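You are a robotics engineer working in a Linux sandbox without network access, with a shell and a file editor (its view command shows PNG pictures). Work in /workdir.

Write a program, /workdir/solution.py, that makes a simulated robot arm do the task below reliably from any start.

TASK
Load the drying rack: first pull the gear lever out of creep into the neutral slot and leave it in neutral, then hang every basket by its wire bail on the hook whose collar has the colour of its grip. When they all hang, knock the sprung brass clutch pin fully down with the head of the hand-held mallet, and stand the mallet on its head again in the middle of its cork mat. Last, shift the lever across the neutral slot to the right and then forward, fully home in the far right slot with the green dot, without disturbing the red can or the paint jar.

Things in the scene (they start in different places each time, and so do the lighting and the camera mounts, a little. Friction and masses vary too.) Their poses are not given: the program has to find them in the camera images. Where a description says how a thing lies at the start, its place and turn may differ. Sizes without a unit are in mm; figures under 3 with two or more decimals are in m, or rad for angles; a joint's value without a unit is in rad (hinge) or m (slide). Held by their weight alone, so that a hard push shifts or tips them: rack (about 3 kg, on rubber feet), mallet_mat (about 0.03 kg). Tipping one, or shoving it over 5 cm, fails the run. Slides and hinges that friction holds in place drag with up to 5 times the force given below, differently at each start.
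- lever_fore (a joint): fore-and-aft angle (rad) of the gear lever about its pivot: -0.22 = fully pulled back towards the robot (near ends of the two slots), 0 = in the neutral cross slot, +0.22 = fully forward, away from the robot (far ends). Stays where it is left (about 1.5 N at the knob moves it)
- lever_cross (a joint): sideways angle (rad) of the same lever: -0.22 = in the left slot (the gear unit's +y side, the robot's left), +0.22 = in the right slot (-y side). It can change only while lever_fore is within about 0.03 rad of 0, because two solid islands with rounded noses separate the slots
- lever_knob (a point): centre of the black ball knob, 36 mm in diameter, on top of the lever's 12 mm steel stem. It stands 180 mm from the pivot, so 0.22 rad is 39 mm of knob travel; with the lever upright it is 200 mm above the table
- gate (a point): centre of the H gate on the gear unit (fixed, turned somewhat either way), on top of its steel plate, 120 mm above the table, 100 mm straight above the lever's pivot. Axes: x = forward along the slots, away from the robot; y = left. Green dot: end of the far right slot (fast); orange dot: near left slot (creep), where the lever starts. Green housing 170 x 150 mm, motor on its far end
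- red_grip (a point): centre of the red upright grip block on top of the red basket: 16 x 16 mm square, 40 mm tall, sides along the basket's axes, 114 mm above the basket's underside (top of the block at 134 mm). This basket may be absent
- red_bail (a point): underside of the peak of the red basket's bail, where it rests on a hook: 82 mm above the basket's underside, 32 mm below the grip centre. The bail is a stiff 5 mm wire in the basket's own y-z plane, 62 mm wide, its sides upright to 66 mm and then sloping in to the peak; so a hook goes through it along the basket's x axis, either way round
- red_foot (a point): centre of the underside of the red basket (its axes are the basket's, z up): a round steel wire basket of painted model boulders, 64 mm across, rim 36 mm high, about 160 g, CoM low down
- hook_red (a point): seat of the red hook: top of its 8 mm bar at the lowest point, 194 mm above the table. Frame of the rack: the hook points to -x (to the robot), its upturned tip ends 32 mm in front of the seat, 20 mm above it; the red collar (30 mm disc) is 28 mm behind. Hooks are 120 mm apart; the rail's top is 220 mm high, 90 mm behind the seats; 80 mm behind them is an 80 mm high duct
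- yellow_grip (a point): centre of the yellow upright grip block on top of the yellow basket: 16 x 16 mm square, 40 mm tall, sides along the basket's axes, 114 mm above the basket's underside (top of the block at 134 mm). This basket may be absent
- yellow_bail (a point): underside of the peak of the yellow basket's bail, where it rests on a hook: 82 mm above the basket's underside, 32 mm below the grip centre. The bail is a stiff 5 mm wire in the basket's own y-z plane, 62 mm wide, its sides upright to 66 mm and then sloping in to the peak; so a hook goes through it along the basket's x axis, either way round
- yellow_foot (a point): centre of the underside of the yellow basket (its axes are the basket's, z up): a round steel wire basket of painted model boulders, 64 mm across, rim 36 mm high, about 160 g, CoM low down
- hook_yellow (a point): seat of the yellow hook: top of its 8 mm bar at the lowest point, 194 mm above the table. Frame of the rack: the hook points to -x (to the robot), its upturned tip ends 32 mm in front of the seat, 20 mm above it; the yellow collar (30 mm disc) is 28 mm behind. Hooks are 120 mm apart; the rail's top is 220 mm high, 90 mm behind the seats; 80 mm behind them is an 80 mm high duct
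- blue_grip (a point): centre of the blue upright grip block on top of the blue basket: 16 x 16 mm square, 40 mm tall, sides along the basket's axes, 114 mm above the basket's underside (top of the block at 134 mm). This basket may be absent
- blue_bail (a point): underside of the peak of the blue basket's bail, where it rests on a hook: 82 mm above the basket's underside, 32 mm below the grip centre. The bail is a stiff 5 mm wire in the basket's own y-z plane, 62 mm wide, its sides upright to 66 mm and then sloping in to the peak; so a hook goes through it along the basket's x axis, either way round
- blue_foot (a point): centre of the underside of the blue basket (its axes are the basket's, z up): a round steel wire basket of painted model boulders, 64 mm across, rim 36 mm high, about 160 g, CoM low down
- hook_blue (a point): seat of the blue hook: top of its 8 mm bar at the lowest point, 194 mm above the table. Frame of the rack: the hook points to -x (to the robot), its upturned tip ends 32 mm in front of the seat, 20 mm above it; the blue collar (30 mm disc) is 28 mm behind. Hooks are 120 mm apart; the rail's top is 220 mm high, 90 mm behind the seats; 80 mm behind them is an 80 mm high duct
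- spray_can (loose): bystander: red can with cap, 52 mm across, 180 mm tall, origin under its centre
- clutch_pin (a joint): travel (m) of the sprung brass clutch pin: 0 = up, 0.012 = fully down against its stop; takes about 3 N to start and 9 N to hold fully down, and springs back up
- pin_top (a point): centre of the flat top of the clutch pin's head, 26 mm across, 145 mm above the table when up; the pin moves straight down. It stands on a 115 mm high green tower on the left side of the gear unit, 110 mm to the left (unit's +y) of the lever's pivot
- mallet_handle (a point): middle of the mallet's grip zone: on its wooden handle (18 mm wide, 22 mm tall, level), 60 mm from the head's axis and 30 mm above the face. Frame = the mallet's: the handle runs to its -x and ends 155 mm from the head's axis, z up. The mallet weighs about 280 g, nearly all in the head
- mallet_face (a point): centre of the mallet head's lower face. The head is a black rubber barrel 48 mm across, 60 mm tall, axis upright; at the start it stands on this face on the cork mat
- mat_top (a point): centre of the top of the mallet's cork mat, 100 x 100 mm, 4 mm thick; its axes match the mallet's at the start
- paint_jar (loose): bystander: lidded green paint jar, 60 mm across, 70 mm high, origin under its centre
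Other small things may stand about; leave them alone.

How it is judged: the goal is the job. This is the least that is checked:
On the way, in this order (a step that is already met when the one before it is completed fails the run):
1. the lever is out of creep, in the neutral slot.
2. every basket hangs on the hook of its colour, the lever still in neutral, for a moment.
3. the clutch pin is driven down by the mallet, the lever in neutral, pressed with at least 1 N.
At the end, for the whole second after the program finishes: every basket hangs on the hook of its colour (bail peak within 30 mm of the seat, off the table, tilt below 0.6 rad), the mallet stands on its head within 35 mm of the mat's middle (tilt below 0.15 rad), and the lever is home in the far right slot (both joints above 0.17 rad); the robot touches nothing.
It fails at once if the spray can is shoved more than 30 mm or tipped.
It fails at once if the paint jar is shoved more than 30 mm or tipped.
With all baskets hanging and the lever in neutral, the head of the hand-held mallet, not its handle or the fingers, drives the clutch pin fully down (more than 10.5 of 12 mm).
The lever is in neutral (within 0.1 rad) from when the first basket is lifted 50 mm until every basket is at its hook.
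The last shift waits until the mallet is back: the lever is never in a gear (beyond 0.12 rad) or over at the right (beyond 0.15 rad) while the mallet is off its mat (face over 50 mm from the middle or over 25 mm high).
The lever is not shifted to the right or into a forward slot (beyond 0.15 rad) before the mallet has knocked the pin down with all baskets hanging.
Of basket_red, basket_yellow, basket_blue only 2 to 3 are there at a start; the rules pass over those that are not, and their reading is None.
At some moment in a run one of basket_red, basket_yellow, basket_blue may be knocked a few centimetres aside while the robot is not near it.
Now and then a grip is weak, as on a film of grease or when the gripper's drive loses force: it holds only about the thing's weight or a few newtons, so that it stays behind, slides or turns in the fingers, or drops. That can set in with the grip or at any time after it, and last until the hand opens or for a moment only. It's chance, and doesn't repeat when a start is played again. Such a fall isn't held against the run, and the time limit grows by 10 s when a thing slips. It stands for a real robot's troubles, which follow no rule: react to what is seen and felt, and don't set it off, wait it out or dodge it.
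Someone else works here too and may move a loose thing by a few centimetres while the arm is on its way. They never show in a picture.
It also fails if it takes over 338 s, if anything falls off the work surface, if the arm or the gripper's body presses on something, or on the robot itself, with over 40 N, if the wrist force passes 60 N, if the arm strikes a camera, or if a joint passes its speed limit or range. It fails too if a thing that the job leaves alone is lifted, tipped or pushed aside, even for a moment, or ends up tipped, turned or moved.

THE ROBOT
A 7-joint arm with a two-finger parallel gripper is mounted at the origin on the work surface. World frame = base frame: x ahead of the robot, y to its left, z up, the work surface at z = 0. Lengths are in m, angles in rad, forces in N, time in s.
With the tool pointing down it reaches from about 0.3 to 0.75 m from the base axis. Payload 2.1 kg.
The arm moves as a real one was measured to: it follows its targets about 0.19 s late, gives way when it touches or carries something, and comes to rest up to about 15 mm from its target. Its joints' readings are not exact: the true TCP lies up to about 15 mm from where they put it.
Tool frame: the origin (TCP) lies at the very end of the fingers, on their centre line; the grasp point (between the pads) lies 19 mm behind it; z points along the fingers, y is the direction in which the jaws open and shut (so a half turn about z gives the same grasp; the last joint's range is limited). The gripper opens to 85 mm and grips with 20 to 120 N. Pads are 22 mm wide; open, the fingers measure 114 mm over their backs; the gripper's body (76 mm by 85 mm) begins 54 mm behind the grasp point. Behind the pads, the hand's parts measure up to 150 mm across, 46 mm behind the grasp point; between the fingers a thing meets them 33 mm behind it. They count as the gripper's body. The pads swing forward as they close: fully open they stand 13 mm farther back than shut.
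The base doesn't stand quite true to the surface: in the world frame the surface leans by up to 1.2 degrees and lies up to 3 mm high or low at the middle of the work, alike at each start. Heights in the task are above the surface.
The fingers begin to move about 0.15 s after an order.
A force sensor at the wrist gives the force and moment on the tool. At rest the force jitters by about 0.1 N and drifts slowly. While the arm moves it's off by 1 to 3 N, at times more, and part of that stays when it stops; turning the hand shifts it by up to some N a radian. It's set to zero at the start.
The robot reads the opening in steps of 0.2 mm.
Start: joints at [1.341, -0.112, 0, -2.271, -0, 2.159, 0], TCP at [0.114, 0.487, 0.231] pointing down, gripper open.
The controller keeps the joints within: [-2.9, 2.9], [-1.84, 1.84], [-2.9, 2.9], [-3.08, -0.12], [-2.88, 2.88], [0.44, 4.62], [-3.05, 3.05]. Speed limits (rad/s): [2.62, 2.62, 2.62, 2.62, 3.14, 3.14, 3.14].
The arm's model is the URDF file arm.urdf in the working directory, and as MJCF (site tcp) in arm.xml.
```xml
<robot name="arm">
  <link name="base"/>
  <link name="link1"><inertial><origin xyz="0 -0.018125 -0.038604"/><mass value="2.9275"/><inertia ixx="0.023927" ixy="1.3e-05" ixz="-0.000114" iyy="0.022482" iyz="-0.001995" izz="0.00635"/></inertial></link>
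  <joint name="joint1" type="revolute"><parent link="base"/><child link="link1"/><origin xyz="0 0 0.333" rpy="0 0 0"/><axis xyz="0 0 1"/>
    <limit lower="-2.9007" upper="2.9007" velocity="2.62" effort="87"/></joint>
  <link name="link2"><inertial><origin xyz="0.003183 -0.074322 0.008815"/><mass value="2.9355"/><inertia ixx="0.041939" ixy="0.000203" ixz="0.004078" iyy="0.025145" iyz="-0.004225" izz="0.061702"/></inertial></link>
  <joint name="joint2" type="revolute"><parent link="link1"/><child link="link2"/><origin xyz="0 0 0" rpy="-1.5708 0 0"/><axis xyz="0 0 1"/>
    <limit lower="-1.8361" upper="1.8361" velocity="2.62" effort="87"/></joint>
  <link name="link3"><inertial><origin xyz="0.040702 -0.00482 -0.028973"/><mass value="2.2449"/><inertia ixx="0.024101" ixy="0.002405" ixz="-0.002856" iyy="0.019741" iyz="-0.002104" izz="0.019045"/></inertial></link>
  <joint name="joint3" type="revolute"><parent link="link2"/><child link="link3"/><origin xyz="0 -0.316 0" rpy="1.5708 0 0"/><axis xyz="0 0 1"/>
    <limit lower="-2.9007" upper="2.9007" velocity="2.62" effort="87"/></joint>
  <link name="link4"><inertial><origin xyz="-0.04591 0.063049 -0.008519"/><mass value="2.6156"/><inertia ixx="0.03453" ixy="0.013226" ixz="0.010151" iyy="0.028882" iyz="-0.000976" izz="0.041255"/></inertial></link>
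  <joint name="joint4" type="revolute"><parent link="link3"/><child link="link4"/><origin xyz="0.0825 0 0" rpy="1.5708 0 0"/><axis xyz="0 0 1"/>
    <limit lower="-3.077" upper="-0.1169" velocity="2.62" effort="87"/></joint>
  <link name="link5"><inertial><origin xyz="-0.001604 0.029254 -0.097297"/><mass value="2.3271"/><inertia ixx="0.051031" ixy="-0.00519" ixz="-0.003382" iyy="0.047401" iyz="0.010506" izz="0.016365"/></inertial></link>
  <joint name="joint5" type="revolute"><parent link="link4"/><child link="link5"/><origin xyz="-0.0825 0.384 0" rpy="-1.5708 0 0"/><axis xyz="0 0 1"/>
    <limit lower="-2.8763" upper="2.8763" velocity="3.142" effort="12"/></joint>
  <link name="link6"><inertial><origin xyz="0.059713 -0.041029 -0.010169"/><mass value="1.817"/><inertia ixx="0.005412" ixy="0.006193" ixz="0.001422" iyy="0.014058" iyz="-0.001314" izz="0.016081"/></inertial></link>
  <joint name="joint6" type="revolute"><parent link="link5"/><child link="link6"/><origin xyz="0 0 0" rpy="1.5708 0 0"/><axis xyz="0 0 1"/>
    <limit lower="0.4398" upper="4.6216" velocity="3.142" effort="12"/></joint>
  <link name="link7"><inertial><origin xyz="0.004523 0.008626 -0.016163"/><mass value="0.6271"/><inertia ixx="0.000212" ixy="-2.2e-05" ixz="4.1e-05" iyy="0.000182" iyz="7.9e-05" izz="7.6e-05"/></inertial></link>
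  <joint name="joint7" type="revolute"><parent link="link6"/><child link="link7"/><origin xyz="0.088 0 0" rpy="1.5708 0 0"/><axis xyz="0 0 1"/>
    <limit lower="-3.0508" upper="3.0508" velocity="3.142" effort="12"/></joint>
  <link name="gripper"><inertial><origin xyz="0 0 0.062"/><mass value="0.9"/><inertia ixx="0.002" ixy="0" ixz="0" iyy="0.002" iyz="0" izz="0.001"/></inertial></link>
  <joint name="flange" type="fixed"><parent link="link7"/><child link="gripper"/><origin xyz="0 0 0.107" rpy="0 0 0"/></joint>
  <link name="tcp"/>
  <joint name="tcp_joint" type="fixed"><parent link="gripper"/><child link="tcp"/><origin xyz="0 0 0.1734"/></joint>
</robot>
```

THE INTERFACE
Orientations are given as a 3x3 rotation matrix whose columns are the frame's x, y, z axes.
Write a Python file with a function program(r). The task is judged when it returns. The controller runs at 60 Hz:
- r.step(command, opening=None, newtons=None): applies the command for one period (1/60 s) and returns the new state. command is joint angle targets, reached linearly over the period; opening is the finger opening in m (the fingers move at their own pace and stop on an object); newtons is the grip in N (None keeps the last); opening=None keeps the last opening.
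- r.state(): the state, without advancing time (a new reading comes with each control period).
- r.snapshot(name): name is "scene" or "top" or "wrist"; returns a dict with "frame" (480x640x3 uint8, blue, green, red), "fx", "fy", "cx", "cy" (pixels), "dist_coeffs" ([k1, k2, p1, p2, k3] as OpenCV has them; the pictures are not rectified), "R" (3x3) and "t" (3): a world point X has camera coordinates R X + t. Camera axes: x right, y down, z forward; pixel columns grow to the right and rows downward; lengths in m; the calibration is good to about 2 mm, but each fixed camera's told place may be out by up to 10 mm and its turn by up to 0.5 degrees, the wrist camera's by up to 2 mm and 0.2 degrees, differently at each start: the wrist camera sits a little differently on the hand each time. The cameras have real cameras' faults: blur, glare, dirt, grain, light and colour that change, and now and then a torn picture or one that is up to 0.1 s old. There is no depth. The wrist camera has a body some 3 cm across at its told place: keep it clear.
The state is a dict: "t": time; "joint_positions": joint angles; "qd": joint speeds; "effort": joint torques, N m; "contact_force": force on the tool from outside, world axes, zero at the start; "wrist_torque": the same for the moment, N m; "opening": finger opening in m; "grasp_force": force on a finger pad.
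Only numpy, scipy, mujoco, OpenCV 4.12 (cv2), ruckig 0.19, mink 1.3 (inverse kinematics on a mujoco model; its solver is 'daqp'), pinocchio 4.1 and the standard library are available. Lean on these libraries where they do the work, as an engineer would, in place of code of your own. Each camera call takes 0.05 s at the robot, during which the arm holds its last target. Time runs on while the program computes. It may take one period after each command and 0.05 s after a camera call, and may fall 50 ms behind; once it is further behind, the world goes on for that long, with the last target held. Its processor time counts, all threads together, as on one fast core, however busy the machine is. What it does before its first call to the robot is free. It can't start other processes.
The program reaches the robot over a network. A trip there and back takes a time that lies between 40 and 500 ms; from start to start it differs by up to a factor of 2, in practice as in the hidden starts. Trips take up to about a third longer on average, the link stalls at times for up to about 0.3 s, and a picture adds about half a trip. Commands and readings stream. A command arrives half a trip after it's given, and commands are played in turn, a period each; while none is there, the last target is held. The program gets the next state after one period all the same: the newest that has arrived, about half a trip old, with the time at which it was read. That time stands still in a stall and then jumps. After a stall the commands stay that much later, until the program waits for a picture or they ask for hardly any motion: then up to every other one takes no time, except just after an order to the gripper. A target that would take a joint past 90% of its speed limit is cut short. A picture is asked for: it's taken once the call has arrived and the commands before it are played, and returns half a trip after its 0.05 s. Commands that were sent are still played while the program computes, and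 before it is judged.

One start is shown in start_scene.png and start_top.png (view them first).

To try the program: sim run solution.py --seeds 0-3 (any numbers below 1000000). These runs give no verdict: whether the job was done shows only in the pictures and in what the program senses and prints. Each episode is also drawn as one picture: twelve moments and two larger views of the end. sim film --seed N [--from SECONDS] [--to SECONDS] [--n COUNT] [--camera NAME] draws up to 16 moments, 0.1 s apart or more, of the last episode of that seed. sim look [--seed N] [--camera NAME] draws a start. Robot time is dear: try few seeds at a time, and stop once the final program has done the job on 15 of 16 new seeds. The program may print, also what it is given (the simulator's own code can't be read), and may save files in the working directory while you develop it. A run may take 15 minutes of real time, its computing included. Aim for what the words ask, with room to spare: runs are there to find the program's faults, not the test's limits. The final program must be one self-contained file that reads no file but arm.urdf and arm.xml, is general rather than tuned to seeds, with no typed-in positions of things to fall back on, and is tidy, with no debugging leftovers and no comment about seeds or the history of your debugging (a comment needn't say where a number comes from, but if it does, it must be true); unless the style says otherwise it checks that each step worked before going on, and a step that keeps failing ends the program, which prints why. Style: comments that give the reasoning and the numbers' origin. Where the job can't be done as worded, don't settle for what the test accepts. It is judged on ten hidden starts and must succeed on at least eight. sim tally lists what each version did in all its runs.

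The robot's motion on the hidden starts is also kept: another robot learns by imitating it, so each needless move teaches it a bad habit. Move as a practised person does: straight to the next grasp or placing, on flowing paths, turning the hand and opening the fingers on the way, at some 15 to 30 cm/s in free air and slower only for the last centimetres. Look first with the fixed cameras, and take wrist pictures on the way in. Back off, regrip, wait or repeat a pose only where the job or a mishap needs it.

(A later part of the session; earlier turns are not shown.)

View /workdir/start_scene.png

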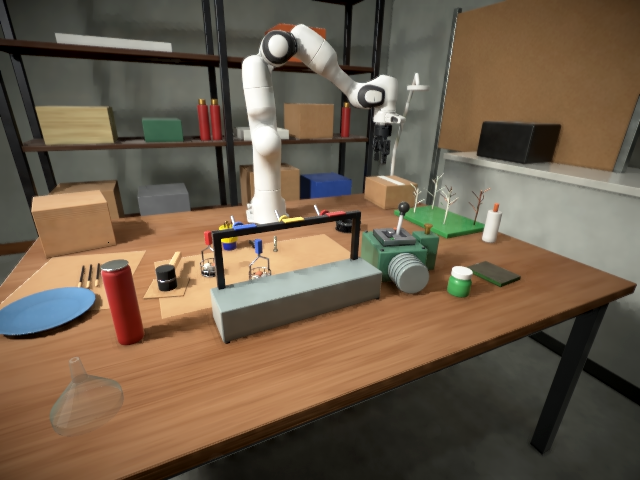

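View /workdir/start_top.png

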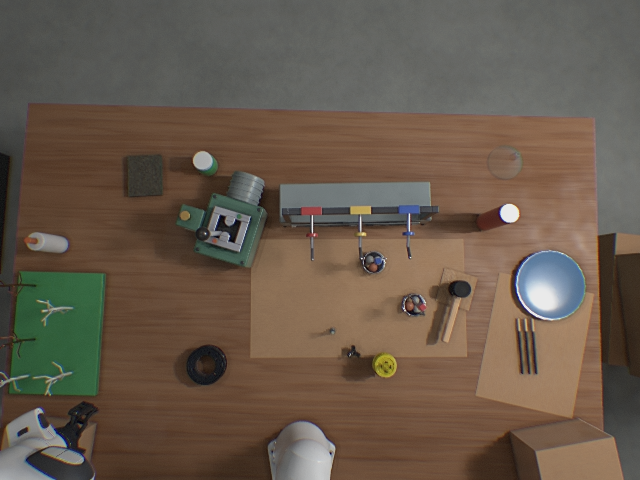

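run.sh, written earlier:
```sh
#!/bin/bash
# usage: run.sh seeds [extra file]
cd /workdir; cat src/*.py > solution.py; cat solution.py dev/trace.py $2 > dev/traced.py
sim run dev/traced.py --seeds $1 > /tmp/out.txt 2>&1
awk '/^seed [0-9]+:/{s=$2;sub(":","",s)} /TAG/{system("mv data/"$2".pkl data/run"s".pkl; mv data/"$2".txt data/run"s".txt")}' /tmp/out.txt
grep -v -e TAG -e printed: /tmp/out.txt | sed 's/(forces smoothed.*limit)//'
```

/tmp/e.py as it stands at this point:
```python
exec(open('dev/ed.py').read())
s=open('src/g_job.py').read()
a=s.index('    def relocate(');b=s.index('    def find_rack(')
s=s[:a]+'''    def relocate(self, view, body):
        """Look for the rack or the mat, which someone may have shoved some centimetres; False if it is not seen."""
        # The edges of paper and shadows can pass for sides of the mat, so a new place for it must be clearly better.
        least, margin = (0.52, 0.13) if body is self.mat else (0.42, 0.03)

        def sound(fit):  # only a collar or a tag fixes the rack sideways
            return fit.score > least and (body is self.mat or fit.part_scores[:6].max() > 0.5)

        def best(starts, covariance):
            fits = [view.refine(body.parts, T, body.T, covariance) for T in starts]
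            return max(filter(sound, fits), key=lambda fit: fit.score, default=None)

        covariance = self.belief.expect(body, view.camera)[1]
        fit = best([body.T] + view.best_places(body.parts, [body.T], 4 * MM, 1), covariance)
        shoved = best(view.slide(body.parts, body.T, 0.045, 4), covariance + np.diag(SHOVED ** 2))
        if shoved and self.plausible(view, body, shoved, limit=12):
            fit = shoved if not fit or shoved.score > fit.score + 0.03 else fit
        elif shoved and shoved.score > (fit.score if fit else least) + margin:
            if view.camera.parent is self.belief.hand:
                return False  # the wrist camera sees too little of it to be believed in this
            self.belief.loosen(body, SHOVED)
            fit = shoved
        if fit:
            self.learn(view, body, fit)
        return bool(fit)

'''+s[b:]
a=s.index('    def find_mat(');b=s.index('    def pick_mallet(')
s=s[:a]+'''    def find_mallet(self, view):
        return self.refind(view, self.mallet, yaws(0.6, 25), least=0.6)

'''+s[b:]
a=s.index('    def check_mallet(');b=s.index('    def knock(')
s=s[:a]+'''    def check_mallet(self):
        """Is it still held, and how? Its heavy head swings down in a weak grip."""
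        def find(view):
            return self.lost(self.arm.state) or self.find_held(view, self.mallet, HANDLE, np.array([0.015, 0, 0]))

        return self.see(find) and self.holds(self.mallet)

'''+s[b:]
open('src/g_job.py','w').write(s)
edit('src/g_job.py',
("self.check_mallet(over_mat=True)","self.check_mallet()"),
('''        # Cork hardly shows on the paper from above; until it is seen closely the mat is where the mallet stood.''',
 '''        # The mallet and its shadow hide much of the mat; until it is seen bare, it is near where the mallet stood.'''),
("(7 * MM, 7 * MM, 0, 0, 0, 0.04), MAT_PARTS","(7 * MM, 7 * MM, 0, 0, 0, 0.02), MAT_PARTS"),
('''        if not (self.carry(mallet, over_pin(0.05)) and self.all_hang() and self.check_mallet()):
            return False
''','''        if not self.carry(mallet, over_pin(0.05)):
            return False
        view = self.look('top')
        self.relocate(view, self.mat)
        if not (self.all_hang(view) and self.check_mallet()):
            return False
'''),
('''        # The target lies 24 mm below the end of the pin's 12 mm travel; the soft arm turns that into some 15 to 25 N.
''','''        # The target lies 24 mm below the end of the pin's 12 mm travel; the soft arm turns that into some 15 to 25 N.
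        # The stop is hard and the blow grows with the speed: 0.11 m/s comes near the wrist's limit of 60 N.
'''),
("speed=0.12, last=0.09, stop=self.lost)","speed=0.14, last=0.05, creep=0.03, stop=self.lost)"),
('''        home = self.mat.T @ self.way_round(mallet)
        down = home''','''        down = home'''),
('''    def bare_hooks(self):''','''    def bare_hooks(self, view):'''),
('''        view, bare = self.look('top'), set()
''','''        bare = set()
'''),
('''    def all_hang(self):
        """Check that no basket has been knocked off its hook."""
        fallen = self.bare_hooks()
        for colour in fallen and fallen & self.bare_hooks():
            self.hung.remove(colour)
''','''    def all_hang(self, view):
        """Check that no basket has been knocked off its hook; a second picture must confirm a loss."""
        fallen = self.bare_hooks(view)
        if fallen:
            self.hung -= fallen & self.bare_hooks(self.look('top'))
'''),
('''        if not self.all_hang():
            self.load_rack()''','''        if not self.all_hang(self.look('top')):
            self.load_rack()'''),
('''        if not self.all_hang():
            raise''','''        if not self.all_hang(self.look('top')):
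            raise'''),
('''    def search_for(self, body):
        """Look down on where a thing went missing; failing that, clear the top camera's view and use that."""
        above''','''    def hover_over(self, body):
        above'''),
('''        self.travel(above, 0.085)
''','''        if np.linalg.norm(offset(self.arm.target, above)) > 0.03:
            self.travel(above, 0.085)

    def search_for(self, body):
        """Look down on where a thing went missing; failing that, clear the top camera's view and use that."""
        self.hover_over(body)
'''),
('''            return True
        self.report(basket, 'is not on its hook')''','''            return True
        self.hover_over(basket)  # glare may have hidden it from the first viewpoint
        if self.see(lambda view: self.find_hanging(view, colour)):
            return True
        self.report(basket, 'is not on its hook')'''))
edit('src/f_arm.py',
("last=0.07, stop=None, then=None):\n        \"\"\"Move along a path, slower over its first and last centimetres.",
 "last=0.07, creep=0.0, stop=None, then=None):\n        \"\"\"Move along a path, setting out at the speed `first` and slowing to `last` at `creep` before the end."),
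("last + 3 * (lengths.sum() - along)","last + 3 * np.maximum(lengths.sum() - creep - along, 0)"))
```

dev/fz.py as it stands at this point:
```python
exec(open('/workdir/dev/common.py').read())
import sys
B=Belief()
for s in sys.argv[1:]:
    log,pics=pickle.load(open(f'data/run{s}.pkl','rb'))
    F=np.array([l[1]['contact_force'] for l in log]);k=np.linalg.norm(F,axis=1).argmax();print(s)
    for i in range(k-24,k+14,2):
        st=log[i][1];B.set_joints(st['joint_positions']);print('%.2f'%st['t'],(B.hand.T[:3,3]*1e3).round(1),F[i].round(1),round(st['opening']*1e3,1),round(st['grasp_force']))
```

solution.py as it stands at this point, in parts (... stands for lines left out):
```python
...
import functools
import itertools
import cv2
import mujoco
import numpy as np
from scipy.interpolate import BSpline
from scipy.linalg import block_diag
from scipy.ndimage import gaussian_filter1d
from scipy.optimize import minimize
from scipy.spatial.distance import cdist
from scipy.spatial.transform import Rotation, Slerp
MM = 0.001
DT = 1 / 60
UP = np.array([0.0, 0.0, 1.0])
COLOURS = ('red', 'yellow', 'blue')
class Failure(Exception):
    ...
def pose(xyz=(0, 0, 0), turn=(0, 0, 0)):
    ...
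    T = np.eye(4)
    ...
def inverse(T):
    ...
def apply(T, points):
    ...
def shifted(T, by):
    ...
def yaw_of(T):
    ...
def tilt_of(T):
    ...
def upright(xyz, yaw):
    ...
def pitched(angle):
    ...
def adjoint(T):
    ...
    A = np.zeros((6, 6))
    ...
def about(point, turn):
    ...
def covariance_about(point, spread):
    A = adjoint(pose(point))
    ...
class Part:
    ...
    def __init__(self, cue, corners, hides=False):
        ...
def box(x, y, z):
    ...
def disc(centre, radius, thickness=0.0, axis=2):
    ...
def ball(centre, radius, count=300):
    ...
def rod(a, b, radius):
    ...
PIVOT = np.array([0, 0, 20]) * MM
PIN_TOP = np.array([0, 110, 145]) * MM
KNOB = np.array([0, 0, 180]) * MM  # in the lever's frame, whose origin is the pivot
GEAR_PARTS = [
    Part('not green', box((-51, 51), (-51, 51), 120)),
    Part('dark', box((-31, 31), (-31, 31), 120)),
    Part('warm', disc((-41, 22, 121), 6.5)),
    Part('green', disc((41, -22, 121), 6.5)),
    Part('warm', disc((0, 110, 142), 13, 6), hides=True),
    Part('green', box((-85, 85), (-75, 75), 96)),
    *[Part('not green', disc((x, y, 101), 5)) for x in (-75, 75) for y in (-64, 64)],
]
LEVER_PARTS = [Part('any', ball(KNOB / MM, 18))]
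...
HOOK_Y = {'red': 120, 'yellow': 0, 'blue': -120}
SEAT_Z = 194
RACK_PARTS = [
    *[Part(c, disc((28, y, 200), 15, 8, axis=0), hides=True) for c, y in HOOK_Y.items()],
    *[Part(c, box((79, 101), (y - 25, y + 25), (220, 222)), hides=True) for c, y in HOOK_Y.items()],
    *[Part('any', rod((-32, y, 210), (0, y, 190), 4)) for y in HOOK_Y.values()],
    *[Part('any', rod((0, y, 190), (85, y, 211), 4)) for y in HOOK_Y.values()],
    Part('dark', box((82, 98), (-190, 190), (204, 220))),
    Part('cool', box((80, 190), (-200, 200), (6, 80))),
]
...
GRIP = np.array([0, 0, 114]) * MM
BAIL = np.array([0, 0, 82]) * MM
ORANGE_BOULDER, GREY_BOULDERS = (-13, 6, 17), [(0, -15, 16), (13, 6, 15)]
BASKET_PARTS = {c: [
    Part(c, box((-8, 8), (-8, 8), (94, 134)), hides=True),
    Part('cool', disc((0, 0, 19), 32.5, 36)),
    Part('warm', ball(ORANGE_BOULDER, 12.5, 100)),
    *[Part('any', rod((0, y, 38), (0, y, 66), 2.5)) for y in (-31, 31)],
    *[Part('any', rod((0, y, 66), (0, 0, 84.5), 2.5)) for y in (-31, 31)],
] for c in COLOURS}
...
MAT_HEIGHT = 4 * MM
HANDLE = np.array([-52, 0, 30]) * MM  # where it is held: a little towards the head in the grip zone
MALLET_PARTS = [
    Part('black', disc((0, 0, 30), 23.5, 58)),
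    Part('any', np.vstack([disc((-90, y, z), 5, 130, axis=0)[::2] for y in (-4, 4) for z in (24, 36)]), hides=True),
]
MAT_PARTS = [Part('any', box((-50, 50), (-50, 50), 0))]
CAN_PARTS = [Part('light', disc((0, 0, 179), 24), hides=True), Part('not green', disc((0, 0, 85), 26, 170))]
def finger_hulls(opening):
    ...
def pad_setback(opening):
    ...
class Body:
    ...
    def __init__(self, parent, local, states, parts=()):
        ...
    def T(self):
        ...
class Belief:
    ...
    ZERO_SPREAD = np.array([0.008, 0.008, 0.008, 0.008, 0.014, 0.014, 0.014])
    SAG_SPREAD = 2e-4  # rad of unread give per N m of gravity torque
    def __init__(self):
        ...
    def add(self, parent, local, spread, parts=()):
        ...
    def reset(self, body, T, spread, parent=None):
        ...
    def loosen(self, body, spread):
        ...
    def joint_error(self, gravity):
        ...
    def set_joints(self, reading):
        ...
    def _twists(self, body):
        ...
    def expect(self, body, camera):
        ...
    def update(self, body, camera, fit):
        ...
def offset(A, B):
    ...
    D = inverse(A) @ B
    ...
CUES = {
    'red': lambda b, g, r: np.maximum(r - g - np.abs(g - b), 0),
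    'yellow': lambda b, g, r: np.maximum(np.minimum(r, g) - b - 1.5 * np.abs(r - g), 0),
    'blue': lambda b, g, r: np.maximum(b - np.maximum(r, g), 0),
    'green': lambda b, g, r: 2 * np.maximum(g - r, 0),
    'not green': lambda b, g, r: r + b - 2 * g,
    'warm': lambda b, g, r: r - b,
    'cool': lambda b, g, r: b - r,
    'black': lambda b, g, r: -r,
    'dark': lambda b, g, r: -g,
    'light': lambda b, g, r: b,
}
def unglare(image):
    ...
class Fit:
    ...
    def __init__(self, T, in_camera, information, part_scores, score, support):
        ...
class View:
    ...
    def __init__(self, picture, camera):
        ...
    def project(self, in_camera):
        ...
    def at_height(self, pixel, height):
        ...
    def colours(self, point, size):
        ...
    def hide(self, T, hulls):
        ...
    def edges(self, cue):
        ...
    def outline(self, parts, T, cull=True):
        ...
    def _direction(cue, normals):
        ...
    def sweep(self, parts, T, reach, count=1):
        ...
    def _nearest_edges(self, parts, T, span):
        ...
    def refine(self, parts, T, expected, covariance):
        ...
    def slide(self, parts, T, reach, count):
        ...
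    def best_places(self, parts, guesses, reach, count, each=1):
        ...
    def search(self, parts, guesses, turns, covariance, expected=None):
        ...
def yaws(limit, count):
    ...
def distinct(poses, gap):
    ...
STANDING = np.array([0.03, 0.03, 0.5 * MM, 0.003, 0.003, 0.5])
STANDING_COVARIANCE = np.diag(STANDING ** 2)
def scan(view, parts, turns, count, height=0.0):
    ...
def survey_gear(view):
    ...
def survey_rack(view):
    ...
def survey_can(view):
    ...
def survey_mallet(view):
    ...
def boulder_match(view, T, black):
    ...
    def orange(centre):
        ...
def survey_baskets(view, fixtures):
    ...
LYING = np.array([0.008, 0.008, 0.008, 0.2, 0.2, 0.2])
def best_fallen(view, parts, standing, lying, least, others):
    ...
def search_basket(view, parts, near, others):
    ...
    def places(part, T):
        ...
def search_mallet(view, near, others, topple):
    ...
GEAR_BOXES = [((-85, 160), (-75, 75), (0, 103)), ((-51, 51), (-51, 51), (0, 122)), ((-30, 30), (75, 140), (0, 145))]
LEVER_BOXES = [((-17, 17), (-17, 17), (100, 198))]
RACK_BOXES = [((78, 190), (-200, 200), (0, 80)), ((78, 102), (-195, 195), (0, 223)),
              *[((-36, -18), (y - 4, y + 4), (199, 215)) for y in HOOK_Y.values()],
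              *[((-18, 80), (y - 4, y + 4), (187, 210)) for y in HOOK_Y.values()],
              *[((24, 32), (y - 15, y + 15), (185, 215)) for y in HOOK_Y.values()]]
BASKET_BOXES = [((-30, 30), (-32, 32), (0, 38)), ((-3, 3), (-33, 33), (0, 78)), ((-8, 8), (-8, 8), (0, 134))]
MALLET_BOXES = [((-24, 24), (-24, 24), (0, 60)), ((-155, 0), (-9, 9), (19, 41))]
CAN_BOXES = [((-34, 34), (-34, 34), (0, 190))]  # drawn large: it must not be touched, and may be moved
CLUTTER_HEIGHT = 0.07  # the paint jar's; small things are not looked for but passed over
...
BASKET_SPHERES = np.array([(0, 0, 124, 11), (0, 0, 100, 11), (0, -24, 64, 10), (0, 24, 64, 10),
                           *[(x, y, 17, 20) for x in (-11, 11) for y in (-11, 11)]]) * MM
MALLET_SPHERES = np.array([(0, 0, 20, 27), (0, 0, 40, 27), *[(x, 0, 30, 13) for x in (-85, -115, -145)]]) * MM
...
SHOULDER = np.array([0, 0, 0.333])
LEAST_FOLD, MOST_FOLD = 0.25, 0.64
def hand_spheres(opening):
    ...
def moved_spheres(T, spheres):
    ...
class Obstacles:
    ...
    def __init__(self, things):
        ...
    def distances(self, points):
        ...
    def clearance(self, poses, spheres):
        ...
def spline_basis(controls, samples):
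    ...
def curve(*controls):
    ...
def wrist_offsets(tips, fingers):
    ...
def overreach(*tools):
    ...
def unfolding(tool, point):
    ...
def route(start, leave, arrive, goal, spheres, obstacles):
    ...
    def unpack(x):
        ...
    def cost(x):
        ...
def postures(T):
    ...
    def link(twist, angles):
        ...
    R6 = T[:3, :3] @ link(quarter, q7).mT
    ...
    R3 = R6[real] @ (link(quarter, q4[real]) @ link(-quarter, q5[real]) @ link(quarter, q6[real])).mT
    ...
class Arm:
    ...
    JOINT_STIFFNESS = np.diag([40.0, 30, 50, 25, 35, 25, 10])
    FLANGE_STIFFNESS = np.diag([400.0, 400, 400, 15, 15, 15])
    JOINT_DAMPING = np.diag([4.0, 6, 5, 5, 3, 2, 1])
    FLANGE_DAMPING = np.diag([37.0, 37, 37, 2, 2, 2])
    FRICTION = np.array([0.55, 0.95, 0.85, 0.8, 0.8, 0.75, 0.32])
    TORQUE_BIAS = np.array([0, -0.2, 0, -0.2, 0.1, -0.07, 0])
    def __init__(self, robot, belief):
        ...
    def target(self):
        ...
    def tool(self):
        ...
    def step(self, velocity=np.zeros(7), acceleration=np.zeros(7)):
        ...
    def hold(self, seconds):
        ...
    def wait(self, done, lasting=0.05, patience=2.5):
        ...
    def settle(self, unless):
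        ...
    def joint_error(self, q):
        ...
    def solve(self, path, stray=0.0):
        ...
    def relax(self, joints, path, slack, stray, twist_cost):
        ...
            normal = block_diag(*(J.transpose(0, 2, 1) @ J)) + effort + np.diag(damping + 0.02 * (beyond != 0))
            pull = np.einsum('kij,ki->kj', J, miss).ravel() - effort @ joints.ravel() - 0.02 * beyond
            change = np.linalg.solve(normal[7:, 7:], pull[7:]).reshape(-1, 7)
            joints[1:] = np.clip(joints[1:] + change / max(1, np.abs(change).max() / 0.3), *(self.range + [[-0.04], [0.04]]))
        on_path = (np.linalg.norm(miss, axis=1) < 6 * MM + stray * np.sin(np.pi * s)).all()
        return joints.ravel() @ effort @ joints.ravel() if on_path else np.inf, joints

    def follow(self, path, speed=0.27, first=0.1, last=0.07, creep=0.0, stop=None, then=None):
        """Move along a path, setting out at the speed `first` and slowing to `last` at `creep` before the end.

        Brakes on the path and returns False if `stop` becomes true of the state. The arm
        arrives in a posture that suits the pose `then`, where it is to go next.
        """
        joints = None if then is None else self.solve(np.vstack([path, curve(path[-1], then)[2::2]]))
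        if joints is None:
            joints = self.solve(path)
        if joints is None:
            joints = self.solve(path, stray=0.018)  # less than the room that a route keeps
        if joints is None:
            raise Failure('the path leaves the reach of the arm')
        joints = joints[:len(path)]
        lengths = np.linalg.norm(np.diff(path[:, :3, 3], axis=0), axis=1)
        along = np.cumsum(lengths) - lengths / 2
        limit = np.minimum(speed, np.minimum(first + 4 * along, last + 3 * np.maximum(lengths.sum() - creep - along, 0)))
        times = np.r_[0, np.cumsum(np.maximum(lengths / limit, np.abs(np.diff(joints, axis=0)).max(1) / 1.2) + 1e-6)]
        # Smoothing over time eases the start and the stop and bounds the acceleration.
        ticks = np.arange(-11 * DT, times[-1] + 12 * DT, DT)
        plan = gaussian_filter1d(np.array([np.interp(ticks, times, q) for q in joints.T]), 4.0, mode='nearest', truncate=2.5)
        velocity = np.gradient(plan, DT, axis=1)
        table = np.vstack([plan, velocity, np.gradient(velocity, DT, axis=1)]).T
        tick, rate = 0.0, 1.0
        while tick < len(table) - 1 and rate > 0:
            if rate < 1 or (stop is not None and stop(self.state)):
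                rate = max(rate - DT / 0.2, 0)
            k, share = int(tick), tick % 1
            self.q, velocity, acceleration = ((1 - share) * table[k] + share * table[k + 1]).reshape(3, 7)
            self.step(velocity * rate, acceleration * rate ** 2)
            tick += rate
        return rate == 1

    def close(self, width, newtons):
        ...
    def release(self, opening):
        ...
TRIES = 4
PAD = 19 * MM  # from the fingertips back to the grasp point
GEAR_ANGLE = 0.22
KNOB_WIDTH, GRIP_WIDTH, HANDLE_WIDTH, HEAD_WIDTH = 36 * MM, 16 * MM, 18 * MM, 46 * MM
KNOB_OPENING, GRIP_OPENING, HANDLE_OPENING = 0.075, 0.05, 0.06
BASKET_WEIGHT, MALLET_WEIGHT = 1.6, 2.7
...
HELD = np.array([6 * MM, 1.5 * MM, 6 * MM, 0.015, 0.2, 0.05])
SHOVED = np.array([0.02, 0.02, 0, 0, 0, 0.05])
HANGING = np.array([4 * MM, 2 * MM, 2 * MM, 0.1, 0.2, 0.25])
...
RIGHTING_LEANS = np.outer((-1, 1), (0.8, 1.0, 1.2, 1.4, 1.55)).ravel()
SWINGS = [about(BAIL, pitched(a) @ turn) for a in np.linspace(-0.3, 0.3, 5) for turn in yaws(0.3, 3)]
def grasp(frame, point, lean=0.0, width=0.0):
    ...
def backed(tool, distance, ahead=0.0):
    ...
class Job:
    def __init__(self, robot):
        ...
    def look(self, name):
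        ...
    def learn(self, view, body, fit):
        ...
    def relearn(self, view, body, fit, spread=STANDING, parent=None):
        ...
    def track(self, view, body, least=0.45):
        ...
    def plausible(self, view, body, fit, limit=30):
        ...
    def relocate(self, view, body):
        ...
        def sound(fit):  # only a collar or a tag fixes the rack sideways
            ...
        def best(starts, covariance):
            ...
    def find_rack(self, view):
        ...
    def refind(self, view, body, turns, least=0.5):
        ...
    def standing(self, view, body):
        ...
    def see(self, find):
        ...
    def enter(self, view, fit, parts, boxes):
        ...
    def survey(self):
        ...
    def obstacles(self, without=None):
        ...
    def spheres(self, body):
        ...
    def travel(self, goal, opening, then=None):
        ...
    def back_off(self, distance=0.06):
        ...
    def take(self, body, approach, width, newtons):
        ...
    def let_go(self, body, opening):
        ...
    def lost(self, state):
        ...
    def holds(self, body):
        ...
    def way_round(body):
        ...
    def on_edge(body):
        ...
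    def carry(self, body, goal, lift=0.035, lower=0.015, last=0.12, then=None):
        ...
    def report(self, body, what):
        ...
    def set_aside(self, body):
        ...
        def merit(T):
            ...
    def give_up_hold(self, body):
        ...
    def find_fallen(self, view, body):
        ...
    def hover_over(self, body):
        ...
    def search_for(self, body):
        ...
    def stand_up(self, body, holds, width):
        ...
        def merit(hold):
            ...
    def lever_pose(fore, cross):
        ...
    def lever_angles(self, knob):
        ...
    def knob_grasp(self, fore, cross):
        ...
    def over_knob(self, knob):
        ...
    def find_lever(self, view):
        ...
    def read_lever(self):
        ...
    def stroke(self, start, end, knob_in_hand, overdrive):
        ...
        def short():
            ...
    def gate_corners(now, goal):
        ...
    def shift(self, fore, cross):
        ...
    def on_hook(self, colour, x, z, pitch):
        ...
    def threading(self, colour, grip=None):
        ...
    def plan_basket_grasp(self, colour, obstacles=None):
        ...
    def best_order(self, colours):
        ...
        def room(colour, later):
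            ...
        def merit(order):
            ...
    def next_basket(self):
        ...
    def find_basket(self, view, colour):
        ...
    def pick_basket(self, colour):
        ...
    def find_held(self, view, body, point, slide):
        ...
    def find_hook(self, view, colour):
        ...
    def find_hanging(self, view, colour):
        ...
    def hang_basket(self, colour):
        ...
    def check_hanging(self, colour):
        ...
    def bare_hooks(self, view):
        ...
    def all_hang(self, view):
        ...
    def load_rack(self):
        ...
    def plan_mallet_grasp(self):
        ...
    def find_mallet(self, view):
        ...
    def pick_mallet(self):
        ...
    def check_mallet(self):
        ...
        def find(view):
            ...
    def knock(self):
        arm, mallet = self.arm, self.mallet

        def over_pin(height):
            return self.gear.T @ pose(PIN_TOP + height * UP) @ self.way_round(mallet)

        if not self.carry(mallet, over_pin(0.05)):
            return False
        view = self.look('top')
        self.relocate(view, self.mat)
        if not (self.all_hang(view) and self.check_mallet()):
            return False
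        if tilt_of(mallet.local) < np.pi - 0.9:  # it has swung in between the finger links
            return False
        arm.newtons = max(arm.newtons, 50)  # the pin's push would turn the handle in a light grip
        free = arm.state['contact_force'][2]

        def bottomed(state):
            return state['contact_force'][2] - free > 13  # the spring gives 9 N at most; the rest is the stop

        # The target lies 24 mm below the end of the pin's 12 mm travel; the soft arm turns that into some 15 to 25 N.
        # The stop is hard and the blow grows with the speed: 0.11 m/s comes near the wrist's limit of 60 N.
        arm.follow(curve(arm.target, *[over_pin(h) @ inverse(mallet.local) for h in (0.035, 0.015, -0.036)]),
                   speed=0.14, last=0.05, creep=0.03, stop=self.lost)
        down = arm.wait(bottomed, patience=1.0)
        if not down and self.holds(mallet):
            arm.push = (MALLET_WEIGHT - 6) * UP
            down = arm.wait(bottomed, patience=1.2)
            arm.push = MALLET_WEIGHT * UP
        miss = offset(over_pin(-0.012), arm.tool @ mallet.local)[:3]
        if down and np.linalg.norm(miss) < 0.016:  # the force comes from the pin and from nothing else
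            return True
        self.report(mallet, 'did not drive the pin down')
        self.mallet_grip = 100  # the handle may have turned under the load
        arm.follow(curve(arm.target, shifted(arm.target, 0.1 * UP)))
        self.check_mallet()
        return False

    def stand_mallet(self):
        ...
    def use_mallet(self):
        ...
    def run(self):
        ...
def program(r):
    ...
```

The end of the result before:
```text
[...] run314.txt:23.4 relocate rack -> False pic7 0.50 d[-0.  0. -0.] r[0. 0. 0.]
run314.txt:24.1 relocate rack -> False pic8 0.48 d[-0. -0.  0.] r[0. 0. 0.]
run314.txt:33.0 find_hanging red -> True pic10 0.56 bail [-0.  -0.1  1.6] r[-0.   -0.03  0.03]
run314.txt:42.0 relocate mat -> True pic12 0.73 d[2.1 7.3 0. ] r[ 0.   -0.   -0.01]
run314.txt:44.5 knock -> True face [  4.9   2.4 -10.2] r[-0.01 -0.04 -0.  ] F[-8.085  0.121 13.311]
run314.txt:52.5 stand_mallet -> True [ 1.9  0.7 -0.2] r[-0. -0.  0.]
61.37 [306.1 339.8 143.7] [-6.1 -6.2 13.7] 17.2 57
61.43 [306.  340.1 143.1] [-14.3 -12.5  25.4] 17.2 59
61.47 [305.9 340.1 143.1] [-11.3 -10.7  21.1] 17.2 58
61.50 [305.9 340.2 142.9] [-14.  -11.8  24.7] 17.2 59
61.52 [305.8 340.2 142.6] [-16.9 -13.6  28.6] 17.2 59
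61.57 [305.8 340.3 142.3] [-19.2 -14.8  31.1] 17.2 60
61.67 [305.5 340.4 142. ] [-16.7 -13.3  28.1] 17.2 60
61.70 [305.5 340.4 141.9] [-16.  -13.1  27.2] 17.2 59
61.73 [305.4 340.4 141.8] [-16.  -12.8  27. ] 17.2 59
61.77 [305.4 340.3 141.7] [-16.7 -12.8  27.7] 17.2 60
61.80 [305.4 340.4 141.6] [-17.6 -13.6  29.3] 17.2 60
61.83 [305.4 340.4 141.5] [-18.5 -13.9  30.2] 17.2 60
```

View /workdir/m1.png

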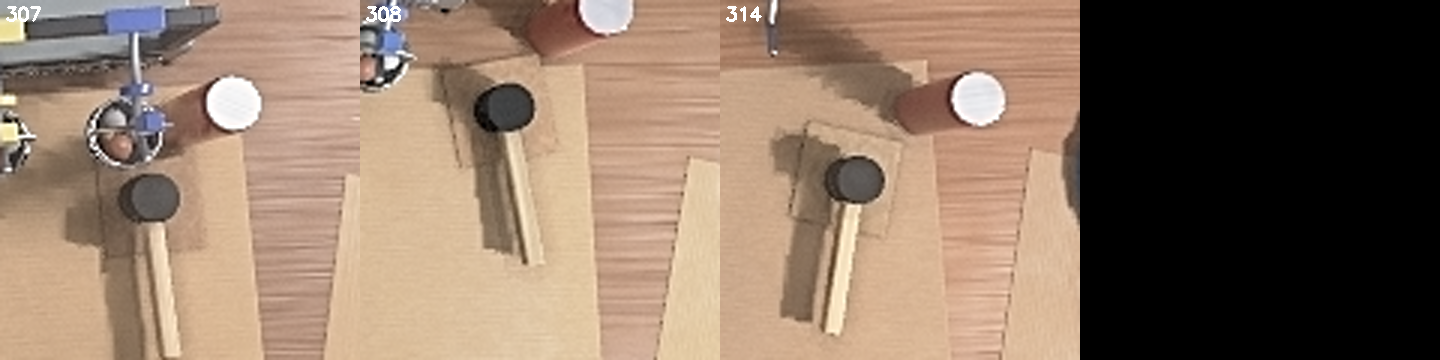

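```bash
cd /workdir && export OMP_NUM_THREADS=1 && cat > /tmp/e.py <<'EOF'
s=open('src/g_job.py').read()
a=s.index("        # The target lies 24 mm below");b=s.index("        miss = offset(over_pin(-0.012)")
s=s[:a]+'''        # The pin's stop is hard, so the head meets it slowly. The arm's stiffness depends on its posture, so the
        # path ends only 8 mm below the pin's 12 mm of travel and a set force does the rest.
        arm.follow(curve(arm.target, *[over_pin(h) @ inverse(mallet.local) for h in (0.035, 0.015, -0.02)]),
                   speed=0.14, last=0.06, creep=0.014, stop=self.lost)
        for force in (12, 19):
            if self.holds(mallet) and not bottomed(arm.state):
                arm.push = (MALLET_WEIGHT - force) * UP
                arm.wait(lambda s: bottomed(s) or self.lost(s), patience=1.4)
        down, arm.push = bottomed(arm.state) and self.holds(mallet), MALLET_WEIGHT * UP
'''+s[b:]
open('src/g_job.py','w').write(s)
EOF
python /tmp/e.py; cat src/*.py > solution.py; python dev/t3.py 1 3 | tail -3; bash dev/run.sh 307,308 | grep -v drawn;  grep -E "mat|knock|stand_m|find_held m" data/run307.txt data/run308.txt | cut -c6-150; sed -i 's/range(k-24,k+14,2)/range(k-54,k+50,4)/' dev/fz.py; python dev/fz.py 307 308
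```

```text
148.4883020003781
seed 307: ran (95.73 s, 7.93 s of it while the program computed)
  peaks : {'wrist_N': 18.07, 'joint_speed': 0.46}
    48.8 s: the red basket is not on its hook
    94.2 DONE
seed 308: ran (70.23 s, 4.89 s of it while the program computed)
  peaks : {'wrist_N': 14.58, 'joint_speed': 0.42}; upsets: ['basket_red was moved 21 mm at 10.9 s', 'basket_yellow knocked at 41.2 s']
    68.7 DONE
2 run
run307.txt:72.8 relocate mat -> True pic26 0.78 d[-13.5  -7.   -0. ] r[-0.    0.   -0.03]
run307.txt:73.7 find_held mallet -> True pic27 0.90 d[-0.   0.5 -0. ] r[0. 0. 0.]
run307.txt:75.6 knock -> True face [  0.4   0.1 -15.9] r[-0.   -0.01  0.  ] F[-4.508 -5.72  17.018]
run307.txt:80.1 find_held mallet -> True pic28 0.75 d[ 0.  0. -0.] r[0. 0. 0.]
run307.txt:83.2 stand_mallet -> True [ 3.3  4.2 -0.2] r[-0. -0.  0.]
run308.txt:48.3 relocate mat -> True pic16 0.80 d[-5.9  5.8  0. ] r[-0.    0.    0.01]
run308.txt:49.1 find_held mallet -> True pic17 0.90 d[-0.   2.1  0. ] r[0. 0. 0.]
run308.txt:51.0 knock -> True face [  1.7  -2.6 -11.6] r[-0.   -0.01 -0.  ] F[-4.01  -3.995 12.854]
run308.txt:55.4 find_held mallet -> True pic18 0.86 d[ 0. -0.  0.] r[0. 0. 0.]
run308.txt:58.4 stand_mallet -> True [ 2.  -0.2 -0.1] r[-0.  0.  0.]
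307
74.70 [304.  339.7 163.8] [ 3.4 -1.  -2.3] 17.4 54
74.77 [303.6 339.6 158.1] [ 3.1 -1.3 -2.7] 17.4 54
74.83 [303.4 339.6 154. ] [ 2.  -1.5 -1.2] 17.4 54
74.89 [303.6 339.8 150.7] [ 0.7 -2.6  2.5] 17.4 54
74.97 [304.  340.2 147.6] [-0.7 -3.5  4.1] 17.4 55
75.04 [304.1 340.3 145.3] [-1.  -3.4  5. ] 17.4 55
75.08 [304.1 340.4 144.1] [-1.4 -3.8  5.5] 17.4 55
75.15 [304.1 340.4 143.1] [-1.7 -3.8  6. ] 17.4 55
75.23 [304.  340.4 142.7] [-2.3 -3.8  6.4] 17.4 55
75.30 [304.  340.4 142.6] [-2.3 -3.8  6.4] 17.4 55
75.37 [303.9 340.3 142.4] [-1.3 -2.8  6.6] 17.4 55
75.42 [303.8 340.2 142.1] [-0.5 -2.6  6.7] 17.4 55
75.49 [303.8 340.1 141.4] [ 0.9 -1.8  7.3] 17.4 55
75.55 [303.7 340.1 140.6] [-1.9 -3.3 12.5] 17.4 56
75.66 [303.6 340.  140.2] [-3.3 -5.1 17.3] 17.4 57
75.72 [303.5 340.  140.2] [-2.6 -4.5 17.9] 17.4 57
75.80 [303.5 340.  140.2] [-2.6 -4.4 18. ] 17.4 57
75.91 [303.5 340.  140.2] [-2.6 -4.4 17.9] 17.4 57
75.97 [303.6 340.  140.2] [-2.4 -4.4 18. ] 17.4 57
75.97 [303.5 340.  140.2] [-2.5 -4.4 17.9] 17.4 57
76.04 [303.5 340.  140.2] [-2.6 -4.7 17.8] 17.4 57
76.17 [303.9 340.1 141.2] [-0.4 -1.5  5.9] 17.4 55
76.22 [303.9 340.1 142.8] [-0.2 -0.8  5.4] 17.4 55
76.29 [303.9 340.  147. ] [0.8 1.1 2.3] 17.4 54
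76.37 [304.2 338.9 155.3] [ 2.9  0.6 -2.6] 17.4 54
76.44 [305.9 333.3 166. ] [ 2.7  0.2 -3.3] 17.4 54
308
49.96 [521.2 395.2 182.8] [ 0.2 -0.2 -2.5] 17.2 53
50.09 [520.9 394.5 167.4] [ 0.1 -0.2 -2.9] 17.2 53
50.14 [520.7 394.4 162.8] [ 0.3 -0.2 -2.8] 17.2 53
50.18 [520.7 394.4 159.8] [-1.  -1.3 -0. ] 17.2 54
50.25 [521.  394.6 157.1] [-1.7 -1.6  2.1] 17.2 54
50.35 [521.1 394.9 155.2] [-1.7 -2.   3.5] 17.2 54
50.42 [521.1 394.9 154.4] [-1.7 -2.2  3.5] 17.2 54
50.50 [521.  394.9 154.1] [-2.3 -2.3  3.7] 17.2 54
50.57 [521.  394.9 153.9] [-2.  -2.   3.9] 17.2 54
50.59 [521.  394.9 153.9] [-1.8 -1.9  3.8] 17.2 54
50.66 [521.  394.9 153.8] [-1.7 -1.8  4. ] 17.2 54
50.74 [520.9 394.8 153.2] [-0.9 -1.3  4.6] 17.2 54
50.83 [520.8 394.7 151.6] [-0.4 -0.8  5.7] 17.2 54
50.89 [520.8 394.7 149.6] [ 0.3 -0.7  6. ] 17.2 54
50.96 [520.8 394.8 148.7] [-4.  -4.  12.9] 17.2 55
51.10 [520.6 394.6 148.5] [-2.4 -2.3 14.3] 17.2 56
51.16 [520.6 394.6 148.5] [-2.5 -2.3 14.2] 17.2 56
51.20 [520.6 394.6 148.5] [-2.3 -2.5 14.2] 17.2 56
51.29 [520.6 394.6 148.5] [-2.3 -2.3 14. ] 17.2 56
51.36 [520.6 394.6 148.5] [-2.4 -2.5 14.1] 17.2 56
51.41 [520.7 394.6 148.7] [-1.5 -1.8 11.6] 17.2 55
51.46 [520.8 394.7 149.2] [ 0.6 -0.6  5.7] 17.2 55
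51.52 [520.9 394.8 151.2] [-0.1 -1.4  3.5] 17.2 54
51.59 [520.9 394.7 156.8] [1.4 0.1 1. ] 17.2 54
51.59 [520.9 394.7 156.8] [1.4 0.1 1. ] 17.2 54
51.74 [518.2 388.5 178.3] [ 1.2  0.3 -4.1] 17.2 53
```

```bash
cd /workdir && export OMP_NUM_THREADS=1 && cat > /tmp/e.py <<'EOF'
exec(open('dev/ed.py').read())
edit('src/f_arm.py',
("last=0.07, creep=0.0, stop=None, then=None):\n        \"\"\"Move along a path, setting out at the speed `first` and slowing to `last` at `creep` before the end.",
 "last=0.07, stop=None, then=None, push=None):\n        \"\"\"Move along a path, slower over its first and last centimetres."),
("where it is to go next.\n","where it is to go next.\n        The force `push` begins to build up over the last 12 mm.\n"),
("last + 3 * np.maximum(lengths.sum() - creep - along, 0)","last + 3 * (lengths.sum() - along)"),
("        tick, rate = 0.0, 1.0\n","        push_time = np.interp(lengths.sum() - 12 * MM, np.cumsum(lengths), times[1:])\n        tick, rate = 0.0, 1.0\n"),
("            k, share = int(tick), tick % 1\n","            k, share = int(tick), tick % 1\n            if push is not None and ticks[k] >= push_time:\n                self.push = push\n"))
s=open('src/g_job.py').read()
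a=s.index("                   speed=0.14, last=0.06, creep");b=s.index("        miss = offset(over_pin(-0.012)")
s=s[:a]+'''                   speed=0.14, last=0.03, stop=self.lost, push=(MALLET_WEIGHT - 12) * UP)
        down = arm.wait(bottomed, patience=1.0)
        if not down and self.holds(mallet):
            arm.push = (MALLET_WEIGHT - 19) * UP
            down = arm.wait(bottomed, patience=1.2)
        arm.push = MALLET_WEIGHT * UP
'''+s[b:]
open('src/g_job.py','w').write(s)
EOF
python /tmp/e.py; cat src/*.py > solution.py; python dev/t3.py 1 3 | tail -3; awk '$1>34 && $1<68' data/run307.txt | cut -c1-150; sim film --seed 307 --from 40 --to 47 --n 12 --camera wrist; sim tally | tail -2
```

```text
1 43s cpu3.1 v1.8 carry cl-26 L75/66 q7=2.1 3.3s
3 43s cpu2.7 v1.9 carry cl-26 L104/95 q7=2.8 4.4s
146.83612188301817
35.3 travel -> None 
36.0 relocate rack -> False pic11 0.45 d[-0.  0. -0.] r[0. 0. 0.]
36.5 relocate rack -> True pic12 0.77 d[ 0.1 -0.  -0.1] r[-0. -0. -0.]
36.6 relocate rack -> False pic12 0.45 d[ 0. -0. -0.] r[0. 0. 0.]
36.7 refind red -> True pic12 0.72 d[ 0.3  1.3 -0. ] r[-0.   -0.    0.02]
38.5 take red -> True open 15.0
38.5 pick_basket red -> True 
40.2 carry red -> True 
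40.9 find_held red -> True pic13 0.64 d[-1.2  3.3 -0.1] r[-0.01 -0.02  0.01]
41.0 relocate rack -> True pic13 0.50 d[0.4 0.1 0.6] r[-0.  0.  0.]
44.1 relocate rack -> True pic14 0.59 d[ 0.2 -0.3  0.2] r[-0.  0. -0.]
44.1 find_hanging red -> False pic14 0.32 bail [-5.8 -4.  -2.5] r[0.02 0.14 0.28]
44.9 relocate rack -> True pic15 0.60 d[ 0.3 -0.2  0. ] r[-0.  0.  0.]
45.0 find_hanging red -> False pic15 0.33 bail [-6.3 -4.  -2.5] r[0.01 0.14 0.27]
45.7 relocate rack -> True pic16 0.58 d[ 0.2 -0.1  0. ] r[-0.  0.  0.]
45.7 find_hanging red -> False pic16 0.32 bail [-6.4 -3.9 -2.5] r[0.01 0.14 0.27]
46.5 travel -> None 
47.3 relocate rack -> True pic17 0.55 d[ 0.2 -0.1  0.1] r[ 0.  0. -0.]
47.4 find_hanging red -> False pic17 0.34 bail [-6.3 -2.2 -2.3] r[0.03 0.16 0.28]
48.0 relocate rack -> True pic18 0.57 d[ 0.1 -0.1  0. ] r[ 0.  0. -0.]
48.1 find_hanging red -> False pic18 0.35 bail [-7.3 -1.1 -2.6] r[0.03 0.18 0.28]
48.9 relocate rack -> True pic19 0.55 d[ 0.1 -0.1  0. ] r[ 0.  0. -0.]
49.0 find_hanging red -> False pic19 0.33 bail [-7.  -1.6 -2.4] r[0.03 0.17 0.25]
49.8 relocate rack -> True pic20 0.54 d[ 0.1 -0.1  0.1] r[ 0.  0. -0.]
50.5 find_fallen red -> True pic20 0.58 d[31.3 -7.6  0. ] r[-0.   -0.   -0.11] at [547.1 -75.1   0. ] r[-0.   -0.   -0.06] tilt 0.00
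50.5 search_for red -> None 
50.5 hang_basket red -> False 
52.2 travel -> None 
53.0 relocate rack -> False pic21 0.49 d[ 0. -0.  0.] r[0. 0. 0.]
53.7 relocate rack -> True pic22 0.77 d[-0.  0.  0.] r[-0. -0.  0.]
53.8 relocate rack -> False pic22 0.51 d[ 0. -0.  0.] r[0. 0. 0.]
53.9 refind red -> True pic22 0.65 d[-1.3  3.6 -1.3] r[0.   0.   0.01]
56.4 take red -> True open 14.7
56.4 pick_basket red -> True 
59.0 carry red -> True 
59.7 find_held red -> True pic23 0.64 d[4.9 4.9 0. ] r[-0.01  0.01  0.01]
59.9 relocate rack -> True pic23 0.53 d[-0.2 -0.3  0. ] r[-0.  0. -0.]
64.2 relocate rack -> True pic24 0.53 d[-0.1  0.   0.4] r[-0. -0. -0.]
64.2 find_hanging red -> True pic24 0.61 bail [-1.1  0.5  2.1] r[ 0.   -0.07  0.  ]
64.2 hang_basket red -> True 
66.1 travel -> None 
66.7 refind mallet -> True pic25 0.81 d[-1.5 -1.5 -0.9] r[-0.    0.   -0.01]
picture: /workdir/pics/part_5_307.png
version 26, dev/traced.py: 2 runs, on seeds 307-308; peak wrist force 18 N, highest fall 83 mm, largest shift of a thing to be left alone 0 mm
The program as it stands hasn't run.
```

View /workdir/pics/part_5_307.png

```bash
cd /workdir && sed -n 17,45p dev/t3.py
```

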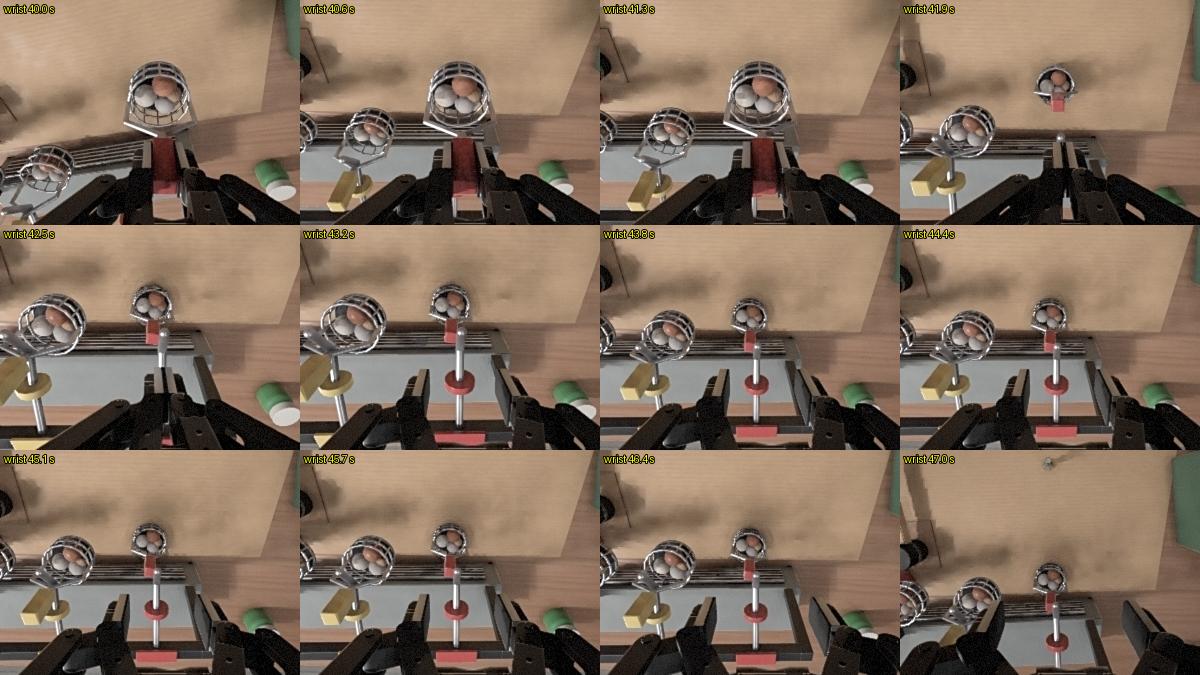

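```text
    J.survey=J.overview=lambda *a:None;J.report=lambda *a:0;J.see=lambda f:True;J.all_hang=J.look=J.relocate=lambda *a:True;J.arm.close=lambda *a:setattr(J.arm,'opening',0) or True;J.arm.wait=lambda *a,**k:True;k0=J.knock;J.knock=lambda:k0() or True
    f0=J.arm.follow;out=[]
    def follow(path,**k):
        who=sys._getframe(1).f_code.co_name;held=[x for x in J.boxes if x.parent is B.hand];sp=hand_spheres(max(J.arm.opening,.016));skip=held[0] if held else None
        if held and who=='carry':sp=np.vstack([sp,moved_spheres(skip.local,MALLET_SPHERES if skip is J.mallet else BASKET_SPHERES)])
        if not held and who!='travel': skip=min([J.lever,J.mallet,*J.baskets.values()],key=lambda x:Obstacles([(x.T,J.boxes[x])]).clearance(path,sp))
        cl=J.obstacles(skip).clearance(path,sp);Q=J.arm.solve(path if k.get('then') is None else np.vstack([path,curve(path[-1],k['then'])[2::2]]));Q=Q if Q is None else Q[:len(path)];L=np.linalg.norm(np.diff(path[:,:3,3],axis=0),axis=1).sum();D=np.linalg.norm((path[0]-path[-1])[:3,3]);t=F.s['t']
        if Q is None:
            fo=[np.linalg.norm(T[:3,3]+wrist_offsets(T[None,:3,3],T[None,:3,2])-SHOULDER) for T in path];out.append('NOIK %s q%s fold %.3f/%.3f/%.3f lean %.1f>%.1f yaw %.1f>%.1f %s'%(who,J.arm.q.round(1),fo[0],min(fo),fo[-1],np.pi-tilt_of(path[0]),np.pi-tilt_of(path[-1]),yaw_of(-path[0]),yaw_of(-path[-1]),path[-1,:3,3]))
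        ee=[]
        for q,T in zip(Q if Q is not None else [],path):B.set_joints(q);ee.append(np.linalg.norm(offset(T,B.hand.T).reshape(2,3),axis=1))
        if ee and(ee[-1][0]>.002 or ee[-1][1]>(.015 if k.get("then") is None else .15) or np.max(ee)>.2):out.append('IK %s %s %s'%(who,ee[-1],np.max(ee,0)))
        o=f0(path,**k);TV.append(np.abs(np.diff(Q,axis=0)).sum());tv=np.abs(np.diff(Q,axis=0)).sum(0)
        if (cl<.006 and not(who=='hang_basket' and cl>-.001) and not(skip is J.mallet and cl<-.04)) or tv.max()>1.3+4*L or L>1.8*D:out.append('%s cl%d L%d/%d q%d=%.1f %.1fs'%(who,cl*1e3,L*100,D*100,tv.argmax()+1,tv.max(),F.s['t']-t))
        if Q[:,1].max()>1.0 or np.abs(Q[:,4]).max()>2.2:out.append('POST %s %s'%(who,np.abs(Q).max(0).round(1)))
        return o
    J.arm.follow=follow;h0=J.hang_basket
    def hang(c):
        return h0(c)
    sd0=J.set_aside;J.set_aside=lambda *a:(out.append('ASIDE') if a[0] is not J.mallet else 0,sd0(*a))[1];t=time.process_time()
    try:J.run()
    except Failure as e:out.append('FAIL '+str(e))
    if out:print(sd,'%.0fs cpu%.1f v%.1f'%(F.s['t'],time.process_time()-t,F.vmax),'; '.join(out))
print(sum(TV))
```

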